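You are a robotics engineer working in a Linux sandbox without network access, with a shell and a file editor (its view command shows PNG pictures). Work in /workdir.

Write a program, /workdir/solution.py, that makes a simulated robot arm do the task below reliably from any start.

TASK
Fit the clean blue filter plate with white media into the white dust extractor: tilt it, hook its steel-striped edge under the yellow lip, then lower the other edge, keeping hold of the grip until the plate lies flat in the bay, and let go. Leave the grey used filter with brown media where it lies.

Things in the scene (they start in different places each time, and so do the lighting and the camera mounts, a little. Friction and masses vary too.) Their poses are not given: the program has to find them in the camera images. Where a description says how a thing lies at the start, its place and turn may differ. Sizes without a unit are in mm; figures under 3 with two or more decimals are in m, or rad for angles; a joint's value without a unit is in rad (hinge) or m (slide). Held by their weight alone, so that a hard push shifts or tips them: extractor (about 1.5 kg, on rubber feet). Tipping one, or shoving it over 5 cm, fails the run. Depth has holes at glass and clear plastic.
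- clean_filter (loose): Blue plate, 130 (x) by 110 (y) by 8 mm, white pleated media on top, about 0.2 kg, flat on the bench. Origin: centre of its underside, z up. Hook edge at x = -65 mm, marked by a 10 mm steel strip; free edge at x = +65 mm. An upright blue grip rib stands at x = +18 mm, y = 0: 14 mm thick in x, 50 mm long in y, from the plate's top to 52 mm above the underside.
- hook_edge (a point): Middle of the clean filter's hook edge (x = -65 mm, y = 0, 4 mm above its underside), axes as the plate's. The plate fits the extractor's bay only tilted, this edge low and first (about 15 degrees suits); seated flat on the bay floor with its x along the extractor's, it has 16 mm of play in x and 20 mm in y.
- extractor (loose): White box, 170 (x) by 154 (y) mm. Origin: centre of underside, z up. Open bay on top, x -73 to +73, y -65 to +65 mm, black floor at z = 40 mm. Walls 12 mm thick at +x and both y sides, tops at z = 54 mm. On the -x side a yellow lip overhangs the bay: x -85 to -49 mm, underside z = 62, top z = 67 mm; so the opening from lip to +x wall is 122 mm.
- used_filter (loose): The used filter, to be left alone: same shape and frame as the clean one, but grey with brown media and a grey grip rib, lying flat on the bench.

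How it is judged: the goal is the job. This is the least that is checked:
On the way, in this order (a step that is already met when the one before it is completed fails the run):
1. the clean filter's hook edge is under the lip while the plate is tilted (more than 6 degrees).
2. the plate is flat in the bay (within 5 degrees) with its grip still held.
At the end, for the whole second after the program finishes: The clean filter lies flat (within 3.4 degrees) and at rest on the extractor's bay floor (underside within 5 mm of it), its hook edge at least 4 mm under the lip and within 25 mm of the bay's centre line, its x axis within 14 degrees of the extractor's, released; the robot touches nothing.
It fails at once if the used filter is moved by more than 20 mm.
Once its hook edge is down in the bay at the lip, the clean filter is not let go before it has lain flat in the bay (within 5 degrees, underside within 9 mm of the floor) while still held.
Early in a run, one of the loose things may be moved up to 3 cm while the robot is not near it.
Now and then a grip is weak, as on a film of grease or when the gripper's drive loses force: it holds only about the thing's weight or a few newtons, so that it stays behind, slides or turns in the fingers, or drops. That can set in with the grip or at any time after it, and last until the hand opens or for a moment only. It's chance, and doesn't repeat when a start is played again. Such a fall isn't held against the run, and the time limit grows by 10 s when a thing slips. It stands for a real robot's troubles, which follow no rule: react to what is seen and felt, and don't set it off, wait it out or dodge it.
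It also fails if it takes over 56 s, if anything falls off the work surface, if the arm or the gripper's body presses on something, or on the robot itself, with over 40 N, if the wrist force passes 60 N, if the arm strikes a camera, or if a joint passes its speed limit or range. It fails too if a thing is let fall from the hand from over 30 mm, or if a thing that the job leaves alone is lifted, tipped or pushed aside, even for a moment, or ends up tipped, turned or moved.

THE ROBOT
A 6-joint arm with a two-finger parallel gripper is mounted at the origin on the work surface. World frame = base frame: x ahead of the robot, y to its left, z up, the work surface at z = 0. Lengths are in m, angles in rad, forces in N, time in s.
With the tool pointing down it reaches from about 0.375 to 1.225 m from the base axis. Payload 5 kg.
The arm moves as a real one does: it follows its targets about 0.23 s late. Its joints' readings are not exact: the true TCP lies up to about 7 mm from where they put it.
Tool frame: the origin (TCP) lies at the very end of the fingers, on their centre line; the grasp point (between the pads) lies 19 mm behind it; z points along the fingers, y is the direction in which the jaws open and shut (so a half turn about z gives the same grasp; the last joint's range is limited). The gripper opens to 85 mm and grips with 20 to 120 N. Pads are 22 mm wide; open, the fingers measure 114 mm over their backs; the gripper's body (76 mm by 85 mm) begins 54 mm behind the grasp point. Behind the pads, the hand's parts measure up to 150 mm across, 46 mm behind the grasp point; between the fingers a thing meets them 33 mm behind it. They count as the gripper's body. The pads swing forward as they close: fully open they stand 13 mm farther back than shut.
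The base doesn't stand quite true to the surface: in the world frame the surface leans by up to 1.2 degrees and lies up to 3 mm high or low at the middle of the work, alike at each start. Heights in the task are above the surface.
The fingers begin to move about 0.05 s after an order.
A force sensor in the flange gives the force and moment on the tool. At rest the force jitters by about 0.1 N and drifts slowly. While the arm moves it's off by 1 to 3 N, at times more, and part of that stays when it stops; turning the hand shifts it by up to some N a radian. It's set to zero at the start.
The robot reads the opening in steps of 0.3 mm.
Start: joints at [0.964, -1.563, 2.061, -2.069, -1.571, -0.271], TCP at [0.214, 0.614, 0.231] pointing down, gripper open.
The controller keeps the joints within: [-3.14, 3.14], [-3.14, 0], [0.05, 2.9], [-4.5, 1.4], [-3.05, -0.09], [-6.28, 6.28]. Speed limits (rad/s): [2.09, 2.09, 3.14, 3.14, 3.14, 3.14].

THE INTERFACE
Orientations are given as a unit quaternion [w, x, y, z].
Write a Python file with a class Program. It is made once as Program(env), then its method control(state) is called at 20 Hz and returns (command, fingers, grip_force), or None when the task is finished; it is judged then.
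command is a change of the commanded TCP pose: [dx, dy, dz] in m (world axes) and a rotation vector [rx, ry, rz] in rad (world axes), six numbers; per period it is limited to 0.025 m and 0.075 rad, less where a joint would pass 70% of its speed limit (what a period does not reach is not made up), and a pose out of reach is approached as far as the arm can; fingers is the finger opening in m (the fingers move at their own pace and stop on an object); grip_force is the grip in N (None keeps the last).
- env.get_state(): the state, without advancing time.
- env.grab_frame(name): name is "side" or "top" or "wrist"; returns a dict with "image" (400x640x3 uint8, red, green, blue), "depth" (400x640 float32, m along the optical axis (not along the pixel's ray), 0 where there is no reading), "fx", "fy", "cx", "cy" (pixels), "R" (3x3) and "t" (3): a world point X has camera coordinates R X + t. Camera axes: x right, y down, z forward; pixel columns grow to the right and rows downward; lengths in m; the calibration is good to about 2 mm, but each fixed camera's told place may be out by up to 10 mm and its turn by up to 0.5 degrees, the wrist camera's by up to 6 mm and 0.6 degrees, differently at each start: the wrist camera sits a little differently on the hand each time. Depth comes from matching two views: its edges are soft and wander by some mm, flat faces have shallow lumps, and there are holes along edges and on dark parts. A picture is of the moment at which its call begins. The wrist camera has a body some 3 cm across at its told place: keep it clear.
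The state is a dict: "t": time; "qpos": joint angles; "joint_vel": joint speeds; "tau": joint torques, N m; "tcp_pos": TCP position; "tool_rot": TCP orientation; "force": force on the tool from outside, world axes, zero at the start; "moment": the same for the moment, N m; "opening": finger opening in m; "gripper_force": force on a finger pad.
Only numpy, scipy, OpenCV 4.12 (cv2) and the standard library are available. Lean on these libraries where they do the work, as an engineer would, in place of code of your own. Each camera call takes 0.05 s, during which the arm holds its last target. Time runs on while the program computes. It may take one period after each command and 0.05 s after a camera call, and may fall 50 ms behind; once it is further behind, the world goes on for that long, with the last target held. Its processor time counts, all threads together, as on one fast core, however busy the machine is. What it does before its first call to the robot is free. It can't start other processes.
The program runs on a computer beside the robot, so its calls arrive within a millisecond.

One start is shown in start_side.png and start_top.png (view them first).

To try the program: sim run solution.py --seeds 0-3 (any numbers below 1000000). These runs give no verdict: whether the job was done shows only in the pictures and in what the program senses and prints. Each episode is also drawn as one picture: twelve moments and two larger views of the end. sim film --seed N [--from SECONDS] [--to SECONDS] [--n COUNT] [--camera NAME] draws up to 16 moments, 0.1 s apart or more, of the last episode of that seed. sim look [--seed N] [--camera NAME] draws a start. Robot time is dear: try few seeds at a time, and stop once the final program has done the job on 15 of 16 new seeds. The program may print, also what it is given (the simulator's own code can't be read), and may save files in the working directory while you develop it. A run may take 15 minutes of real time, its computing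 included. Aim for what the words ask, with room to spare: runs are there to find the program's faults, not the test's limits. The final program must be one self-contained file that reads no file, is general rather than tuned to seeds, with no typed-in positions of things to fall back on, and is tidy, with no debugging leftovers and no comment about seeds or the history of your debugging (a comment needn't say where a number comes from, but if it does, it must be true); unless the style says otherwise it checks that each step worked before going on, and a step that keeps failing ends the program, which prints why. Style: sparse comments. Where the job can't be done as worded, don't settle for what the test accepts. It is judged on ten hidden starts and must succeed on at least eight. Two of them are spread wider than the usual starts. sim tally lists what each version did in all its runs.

View /workdir/start_side.png

View /workdir/start_top.png

```bash
cd /workdir; ls -la; sim --help; sim run --help; nproc; python3 -V
```

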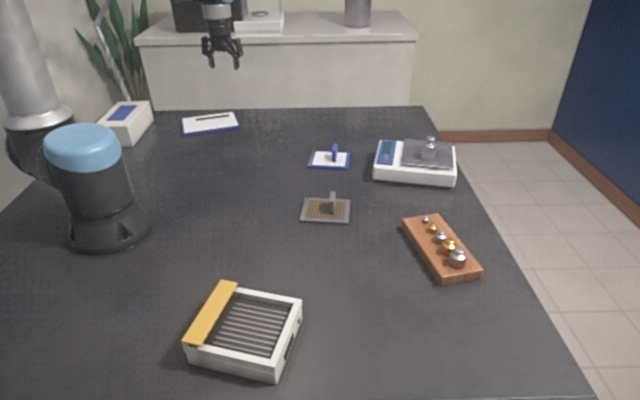

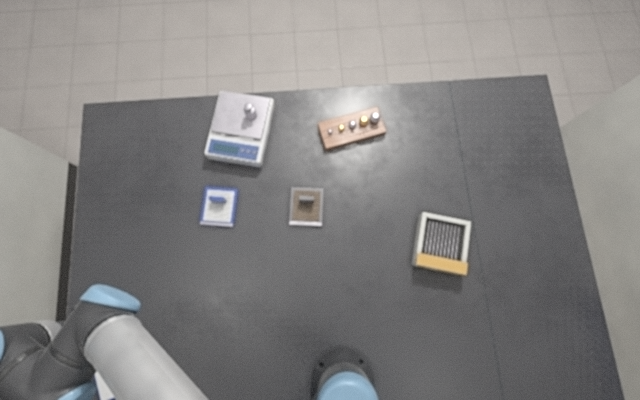

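```text
total 632
drwxr-xr-x  3 agent agent   4096 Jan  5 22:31 .
drwxr-xr-x 23 root  root    4096 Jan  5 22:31 ..
drwxr-xr-x  2 agent agent   4096 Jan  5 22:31 pics
-rw-r--r--  1 agent agent 310383 Jan  1  1970 start_side.png
-rw-r--r--  1 agent agent 322655 Jan  1  1970 start_top.png
usage: sim [-h] {run,look,film,tally} ...

positional arguments:
  {run,look,film,tally}

options:
  -h, --help            show this help message and exit
usage: sim run [-h] [--seeds SEEDS] [--film] program

positional arguments:
  program

options:
  -h, --help     show this help message and exit
  --seeds SEEDS
  --film
4
Python 3.13.15
```

```bash
cd /workdir; sim look --help; sim film --help; mkdir -p d; cat > cap.py <<'E'
import numpy as np, pickle, time, os
class Program:
    def __init__(s, env): s.env=env
    def control(s, st):
        fr={n:s.env.grab_frame(n) for n in ("side","top","wrist")}
        k=int(abs(fr['top']['t'][0])*1e7)%100000
        pickle.dump((st,fr),open(f"/workdir/d/s{k}.pkl","wb"))
        np.set_printoptions(precision=4,suppress=True)
        print(k,st)
        for n,f in fr.items(): print(n,f['fx'],f['fy'],f['cx'],f['cy'],f['R'].tolist(),-f['R'].T@f['t'])
        return None
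E
sim run cap.py --seeds 0-7; ls d pics
```

```text
usage: sim look [-h] [--seed SEED] [--camera CAMERA]

options:
  -h, --help       show this help message and exit
  --seed SEED
  --camera CAMERA
usage: sim film [-h] [--seed SEED] [--from START] [--to STOP] [--n N]
                [--camera CAMERA]

options:
  -h, --help       show this help message and exit
  --seed SEED
  --from START
  --to STOP
  --n N
  --camera CAMERA
seed 0: ran (1.45 s)
  peaks (forces smoothed over 0.04 s; joint_speed as a share of its limit): {'wrist_N': 0.05, 'joint_speed': 0.0}
  printed:
    99466 {'t': 0.0, 'qpos': array([ 0.964 , -1.5633,  2.0612, -2.0688, -1.5708, -0.271 ]), 'joint_vel': array([ 0.0005, -0.0003, -0.0015, -0.0004, -0.0012, -0.0003]), 'tau': array([  0.1617, -43.2544, -41.1892,  -4.0997,  -0.0323,   0.004 ]), 'tcp_pos': array([0.2142, 0.6137, 0.2313]), 'tool_rot': array([-0.    ,  0.8153,  0.579 ,  0.    ]), 'force': array([0., 0., 0.]), 'moment': array([-0.0001, -0.0011,  0.0007]), 'gripper_force': 0.0, 'opening': 0.085261}
    side 423.59437354789287 423.59437354789287 319.0757424596667 203.23683735416842 [[0.9999298500349745, -0.009860137422670974, 0.006562979433154255], [0.0002761337022017603, -0.5345332052751306, -0.8451474286824009], [0.011841400221784211, 0.8450899538796455, -0.5344929850732243]] [ 0.528  -0.9148  0.6465]
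    top 358.0664509074352 358.0664509074352 316.7477896387144 206.0070294915742 [[-0.02721694269861221, -0.9993966294095422, -0.021578117503315616], [-0.9745939423405771, 0.03132990347610556, -0.22177710589966199], [0.2223193324549002, 0.014993807822709473, -0.9748586052057923]] [0.2891 0.0272 1.1537]
    wrist 422.3767327176092 422.3767327176092 318.82038372940497 201.34108818012336 [[0.9442845698525849, -0.3291301347923769, -7.422850431451558e-05], [-0.3111314462523853, -0.8927192873187961, 0.32595934900217194], [-0.10734930969139073, -0.3077752888400439, -0.9453837830681302]] [0.2287 0.6984 0.3725]
seed 1: ran (1.45 s)
  peaks (forces smoothed over 0.04 s; joint_speed as a share of its limit): {'wrist_N': 0.05, 'joint_speed': 0.0}
  printed:
    44505 {'t': 0.0, 'qpos': array([ 0.964 , -1.5633,  2.0612, -2.0688, -1.5708, -0.271 ]), 'joint_vel': array([-0.0003,  0.0003, -0.0014,  0.    ,  0.0012,  0.0008]), 'tau': array([  0.1639, -43.268 , -41.1841,  -4.0981,  -0.0209,   0.0095]), 'tcp_pos': array([0.2142, 0.6137, 0.2313]), 'tool_rot': array([-0.    ,  0.8153,  0.579 ,  0.    ]), 'force': array([0., 0., 0.]), 'moment': array([0.0126, 0.0084, 0.0048]), 'gripper_force': 0.0, 'opening': 0.085261}
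    side 423.59437354789287 423.59437354789287 319.0757424596667 203.23683735416842 [[0.99926878568211, -0.0302189737095565, -0.023424508305234987], [-0.03615468719489313, -0.5474935940790894, -0.83602847023065], [0.012439154120772136, 0.8362640600135237, -0.5481858164659655]] [ 0.5273 -0.9009  0.6627]
    top 358.0664509074352 358.0664509074352 316.7477896387144 206.0070294915742 [[-0.038982728743847284, -0.9987802869188094, -0.030303222964966542], [-0.9725807011170323, 0.044883591248281285, -0.22819343340981432], [0.22927522036710765, 0.020576727121630906, -0.9731441165760476]] [0.2657 0.0386 1.1724]
    wrist 422.3767327176092 422.3767327176092 318.82038372940497 201.34108818012336 [[0.944284569852585, -0.329130134792377, -7.422850431444876e-05], [-0.31113144625238554, -0.892719287318796, 0.325959349002172], [-0.10734930969139071, -0.307775288840044, -0.9453837830681304]] [0.2287 0.6984 0.3726]
seed 2: ran (1.45 s)
  peaks (forces smoothed over 0.04 s; joint_speed as a share of its limit): {'wrist_N': 0.05, 'joint_speed': 0.0}
  printed:
    14981 {'t': 0.0, 'qpos': array([ 0.964 , -1.5633,  2.0612, -2.0688, -1.5708, -0.271 ]), 'joint_vel': array([-0.0004, -0.0005,  0.0005,  0.0005,  0.0006, -0.0012]), 'tau': array([  0.1617, -43.2771, -41.1896,  -4.0999,  -0.0314,  -0.0076]), 'tcp_pos': array([0.2142, 0.6137, 0.2313]), 'tool_rot': array([-0.    ,  0.8153,  0.579 ,  0.    ]), 'force': array([0., 0., 0.]), 'moment': array([-0.0002,  0.0018,  0.0014]), 'gripper_force': 0.0, 'opening': 0.085261}
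    side 423.59437354789287 423.59437354789287 319.0757424596667 203.23683735416842 [[0.9995766961736219, -0.025302367290259715, 0.014360316017968456], [-0.002527744793302247, -0.5672564507042108, -0.8235373274118917], [0.02898342583075821, 0.8231524216959881, -0.5670802868052661]] [ 0.5254 -0.8958  0.6858]
    top 358.0664509074352 358.0664509074352 316.7477896387144 206.0070294915742 [[-0.10063496025518917, -0.9947713437798226, -0.01739477993314755], [-0.9687852461648238, 0.10195736317052631, -0.22596425139538232], [0.22655628790170146, -0.005888097298750607, -0.9739802763518376]] [0.2805 0.053  1.1841]
    wrist 422.3767327176092 422.3767327176092 318.82038372940497 201.34108818012336 [[0.944284569852585, -0.3291301347923771, -7.422850431449196e-05], [-0.31113144625238554, -0.8927192873187961, 0.32595934900217194], [-0.10734930969139074, -0.3077752888400438, -0.9453837830681302]] [0.2286 0.6984 0.3726]
seed 3: ran (1.45 s)
  peaks (forces smoothed over 0.04 s; joint_speed as a share of its limit): {'wrist_N': 0.05, 'joint_speed': 0.0}
  printed:
    69866 {'t': 0.0, 'qpos': array([ 0.964 , -1.5633,  2.0612, -2.0688, -1.5708, -0.271 ]), 'joint_vel': array([-0.0006,  0.0007, -0.0002,  0.0008, -0.0004, -0.0009]), 'tau': array([  0.1531, -43.2924, -41.192 ,  -4.0883,  -0.0265,  -0.0016]), 'tcp_pos': array([0.2142, 0.6137, 0.2313]), 'tool_rot': array([-0.    ,  0.8153,  0.579 ,  0.    ]), 'force': array([0., 0., 0.]), 'moment': array([-0.01  ,  0.0016,  0.0076]), 'gripper_force': 0.0, 'opening': 0.085261}
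    side 423.59437354789287 423.59437354789287 319.0757424596667 203.23683735416842 [[0.9997492387964301, -0.01939204709988545, 0.011198572910604524], [-0.0011799681737821163, -0.5450106663206203, -0.8384282803387906], [0.022362182386054405, 0.8382048210944796, -0.5448968807883778]] [ 0.5074 -0.8872  0.6496]
    top 358.0664509074352 358.0664509074352 316.7477896387144 206.0070294915742 [[0.023159788511636182, -0.9994789180185438, -0.022483697039792232], [-0.9803336458988147, -0.018295866932247638, -0.1964973383329519], [0.1959835883813576, 0.026592361491194483, -0.9802465401089095]] [0.2941 0.0372 1.1817]
    wrist 422.3767327176092 422.3767327176092 318.82038372940497 201.34108818012336 [[0.9442845698525847, -0.32913013479237685, -7.422850431458068e-05], [-0.31113144625238537, -0.8927192873187959, 0.32595934900217177], [-0.10734930969139074, -0.30777528884004374, -0.94538378306813]] [0.2287 0.6984 0.3726]
seed 4: ran (1.45 s)
  peaks (forces smoothed over 0.04 s; joint_speed as a share of its limit): {'wrist_N': 0.05, 'joint_speed': 0.0}
  printed:
    41894 {'t': 0.0, 'qpos': array([ 0.964 , -1.5633,  2.0612, -2.0688, -1.5708, -0.271 ]), 'joint_vel': array([-0.0002,  0.0003, -0.0007, -0.0004, -0.0007, -0.    ]), 'tau': array([  0.1599, -43.2851, -41.192 ,  -4.0958,  -0.0406,  -0.0058]), 'tcp_pos': array([0.2142, 0.6137, 0.2313]), 'tool_rot': array([-0.    ,  0.8153,  0.579 ,  0.    ]), 'force': array([0., 0., 0.]), 'moment': array([ 0.0018, -0.0033,  0.0155]), 'gripper_force': 0.0, 'opening': 0.085261}
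    side 423.59437354789287 423.59437354789287 319.0757424596667 203.23683735416842 [[0.9995257883692367, 0.030788660515579953, 0.0005067233095876533], [0.01718756352623328, -0.5441735664900391, -0.8387965886873543], [-0.025549677980119506, 0.8384075309282277, -0.5444446951141547]] [ 0.5423 -0.9308  0.6766]
    top 358.0664509074352 358.0664509074352 316.7477896387144 206.0070294915742 [[0.08158030753960996, -0.9965129769887102, -0.01750828703332686], [-0.9693729863855253, -0.07525105353073332, -0.23378043589771103], [0.2316477210933701, 0.03604394034527036, -0.9721317645651925]] [0.2691 0.0257 1.1715]
    wrist 422.3767327176092 422.3767327176092 318.82038372940497 201.34108818012336 [[0.9442845698525849, -0.3291301347923768, -7.422850431460159e-05], [-0.3111314462523853, -0.8927192873187961, 0.3259593490021719], [-0.10734930969139075, -0.3077752888400439, -0.9453837830681304]] [0.2287 0.6984 0.3726]
seed 5: ran (1.45 s)
  peaks (forces smoothed over 0.04 s; joint_speed as a share of its limit): {'wrist_N': 0.05, 'joint_speed': 0.0}
  printed:
    34584 {'t': 0.0, 'qpos': array([ 0.964 , -1.5633,  2.0612, -2.0688, -1.5708, -0.271 ]), 'joint_vel': array([ 0.0003,  0.0013, -0.0009, -0.001 ,  0.0002, -0.0003]), 'tau': array([  0.1609, -43.3041, -41.2024,  -4.091 ,  -0.0434,   0.0047]), 'tcp_pos': array([0.2142, 0.6137, 0.2313]), 'tool_rot': array([-0.    ,  0.8153,  0.579 ,  0.0001]), 'force': array([0., 0., 0.]), 'moment': array([-0.0149, -0.0052, -0.0013]), 'gripper_force': 0.0, 'opening': 0.085261}
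    side 423.59437354789287 423.59437354789287 319.0757424596667 203.23683735416842 [[0.9992633341381559, -0.03322918008994992, -0.01919923534014075], [-0.03396596955510757, -0.532911193552029, -0.8454891913555923], [0.017863425183260367, 0.8455184689748069, -0.533647277387621]] [ 0.5074 -0.9039  0.6689]
    top 358.0664509074352 358.0664509074352 316.7477896387144 206.0070294915742 [[-0.1043140419222747, -0.9942960572681732, -0.022224562061015155], [-0.9702030385807252, 0.10664927923512266, -0.21755917624259674], [0.21868846468564906, -0.0011321393884229918, -0.9757940733955287]] [0.2796 0.0488 1.1618]
    wrist 422.3767327176092 422.3767327176092 318.82038372940497 201.34108818012336 [[0.9442845698525852, -0.32913013479237674, -7.422850431458648e-05], [-0.31113144625238526, -0.8927192873187965, 0.32595934900217194], [-0.10734930969139068, -0.30777528884004396, -0.9453837830681304]] [0.2286 0.6984 0.3726]
seed 6: ran (1.45 s)
  peaks (forces smoothed over 0.04 s; joint_speed as a share of its limit): {'wrist_N': 0.05, 'joint_speed': 0.0}
  printed:
    12365 {'t': 0.0, 'qpos': array([ 0.964 , -1.5633,  2.0612, -2.0688, -1.5708, -0.271 ]), 'joint_vel': array([-0.0007,  0.0011, -0.0002, -0.0005, -0.0006,  0.0001]), 'tau': array([  0.1567, -43.2862, -41.1903,  -4.0861,  -0.0215,   0.0045]), 'tcp_pos': array([0.2142, 0.6137, 0.2313]), 'tool_rot': array([-0.    ,  0.8153,  0.579 ,  0.0001]), 'force': array([0., 0., 0.]), 'moment': array([ 0.0018, -0.01  ,  0.0069]), 'gripper_force': 0.0, 'opening': 0.085261}
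    side 423.59437354789287 423.59437354789287 319.0757424596667 203.23683735416842 [[0.9993796897105289, 0.015256535118919863, 0.03174072983175631], [0.034994910450114915, -0.531272952424673, -0.8464776466419888], [0.003948675306456929, 0.8470633318460529, -0.531477299426032]] [ 0.5265 -0.9093  0.6633]
    top 358.0664509074352 358.0664509074352 316.7477896387144 206.0070294915742 [[0.02371591758351368, -0.9996386230813933, -0.012656164391621141], [-0.9778168101064934, -0.020559068669214906, -0.20845049908459454], [0.20811497093273718, 0.017319005150130892, -0.9779510268588484]] [0.3047 0.0237 1.1666]
    wrist 422.3767327176092 422.3767327176092 318.82038372940497 201.34108818012336 [[0.944284569852585, -0.32913013479237657, -7.422850431458558e-05], [-0.311131446252385, -0.8927192873187961, 0.3259593490021719], [-0.10734930969139064, -0.30777528884004385, -0.9453837830681302]] [0.2287 0.6984 0.3726]
seed 7: ran (1.45 s)
  peaks (forces smoothed over 0.04 s; joint_speed as a share of its limit): {'wrist_N': 0.05, 'joint_speed': 0.0}
  printed:
    33360 {'t': 0.0, 'qpos': array([ 0.964 , -1.5633,  2.0612, -2.0688, -1.5708, -0.271 ]), 'joint_vel': array([-0.0005,  0.0001, -0.0003,  0.0002,  0.0008, -0.001 ]), 'tau': array([  0.1596, -43.2746, -41.1987,  -4.0762,  -0.0393,  -0.0145]), 'tcp_pos': array([0.2142, 0.6137, 0.2313]), 'tool_rot': array([-0.    ,  0.8153,  0.579 ,  0.0001]), 'force': array([0., 0., 0.]), 'moment': array([ 0.0117, -0.0041, -0.0108]), 'gripper_force': 0.0, 'opening': 0.085261}
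    side 423.59437354789287 423.59437354789287 319.0757424596667 203.23683735416842 [[0.9993718597733906, -0.02597073918792742, -0.02411237439796071], [-0.034386158250730346, -0.5460554763018838, -0.8370430149768162], [0.00857193174439156, 0.8373463665095562, -0.5466055108388626]] [ 0.5092 -0.9166  0.6686]
    top 358.0664509074352 358.0664509074352 316.7477896387144 206.0070294915742 [[0.10434649246870517, -0.9944767638649937, -0.011303788837725119], [-0.9653754221198669, -0.09854759165449083, -0.24153398631660247], [0.23908597590901778, 0.036115624204894343, -0.9703265212349518]] [0.2638 0.028  1.156 ]
    wrist 422.3767327176092 422.3767327176092 318.82038372940497 201.34108818012336 [[0.9442845698525852, -0.3291301347923767, -7.422850431460032e-05], [-0.3111314462523853, -0.8927192873187961, 0.3259593490021719], [-0.10734930969139067, -0.30777528884004385, -0.9453837830681302]] [0.2287 0.6984 0.3726]
8 run
d:
s12365.pkl
s14981.pkl
s33360.pkl
s34584.pkl
s41894.pkl
s44505.pkl
s69866.pkl
s99466.pkl

pics:
```

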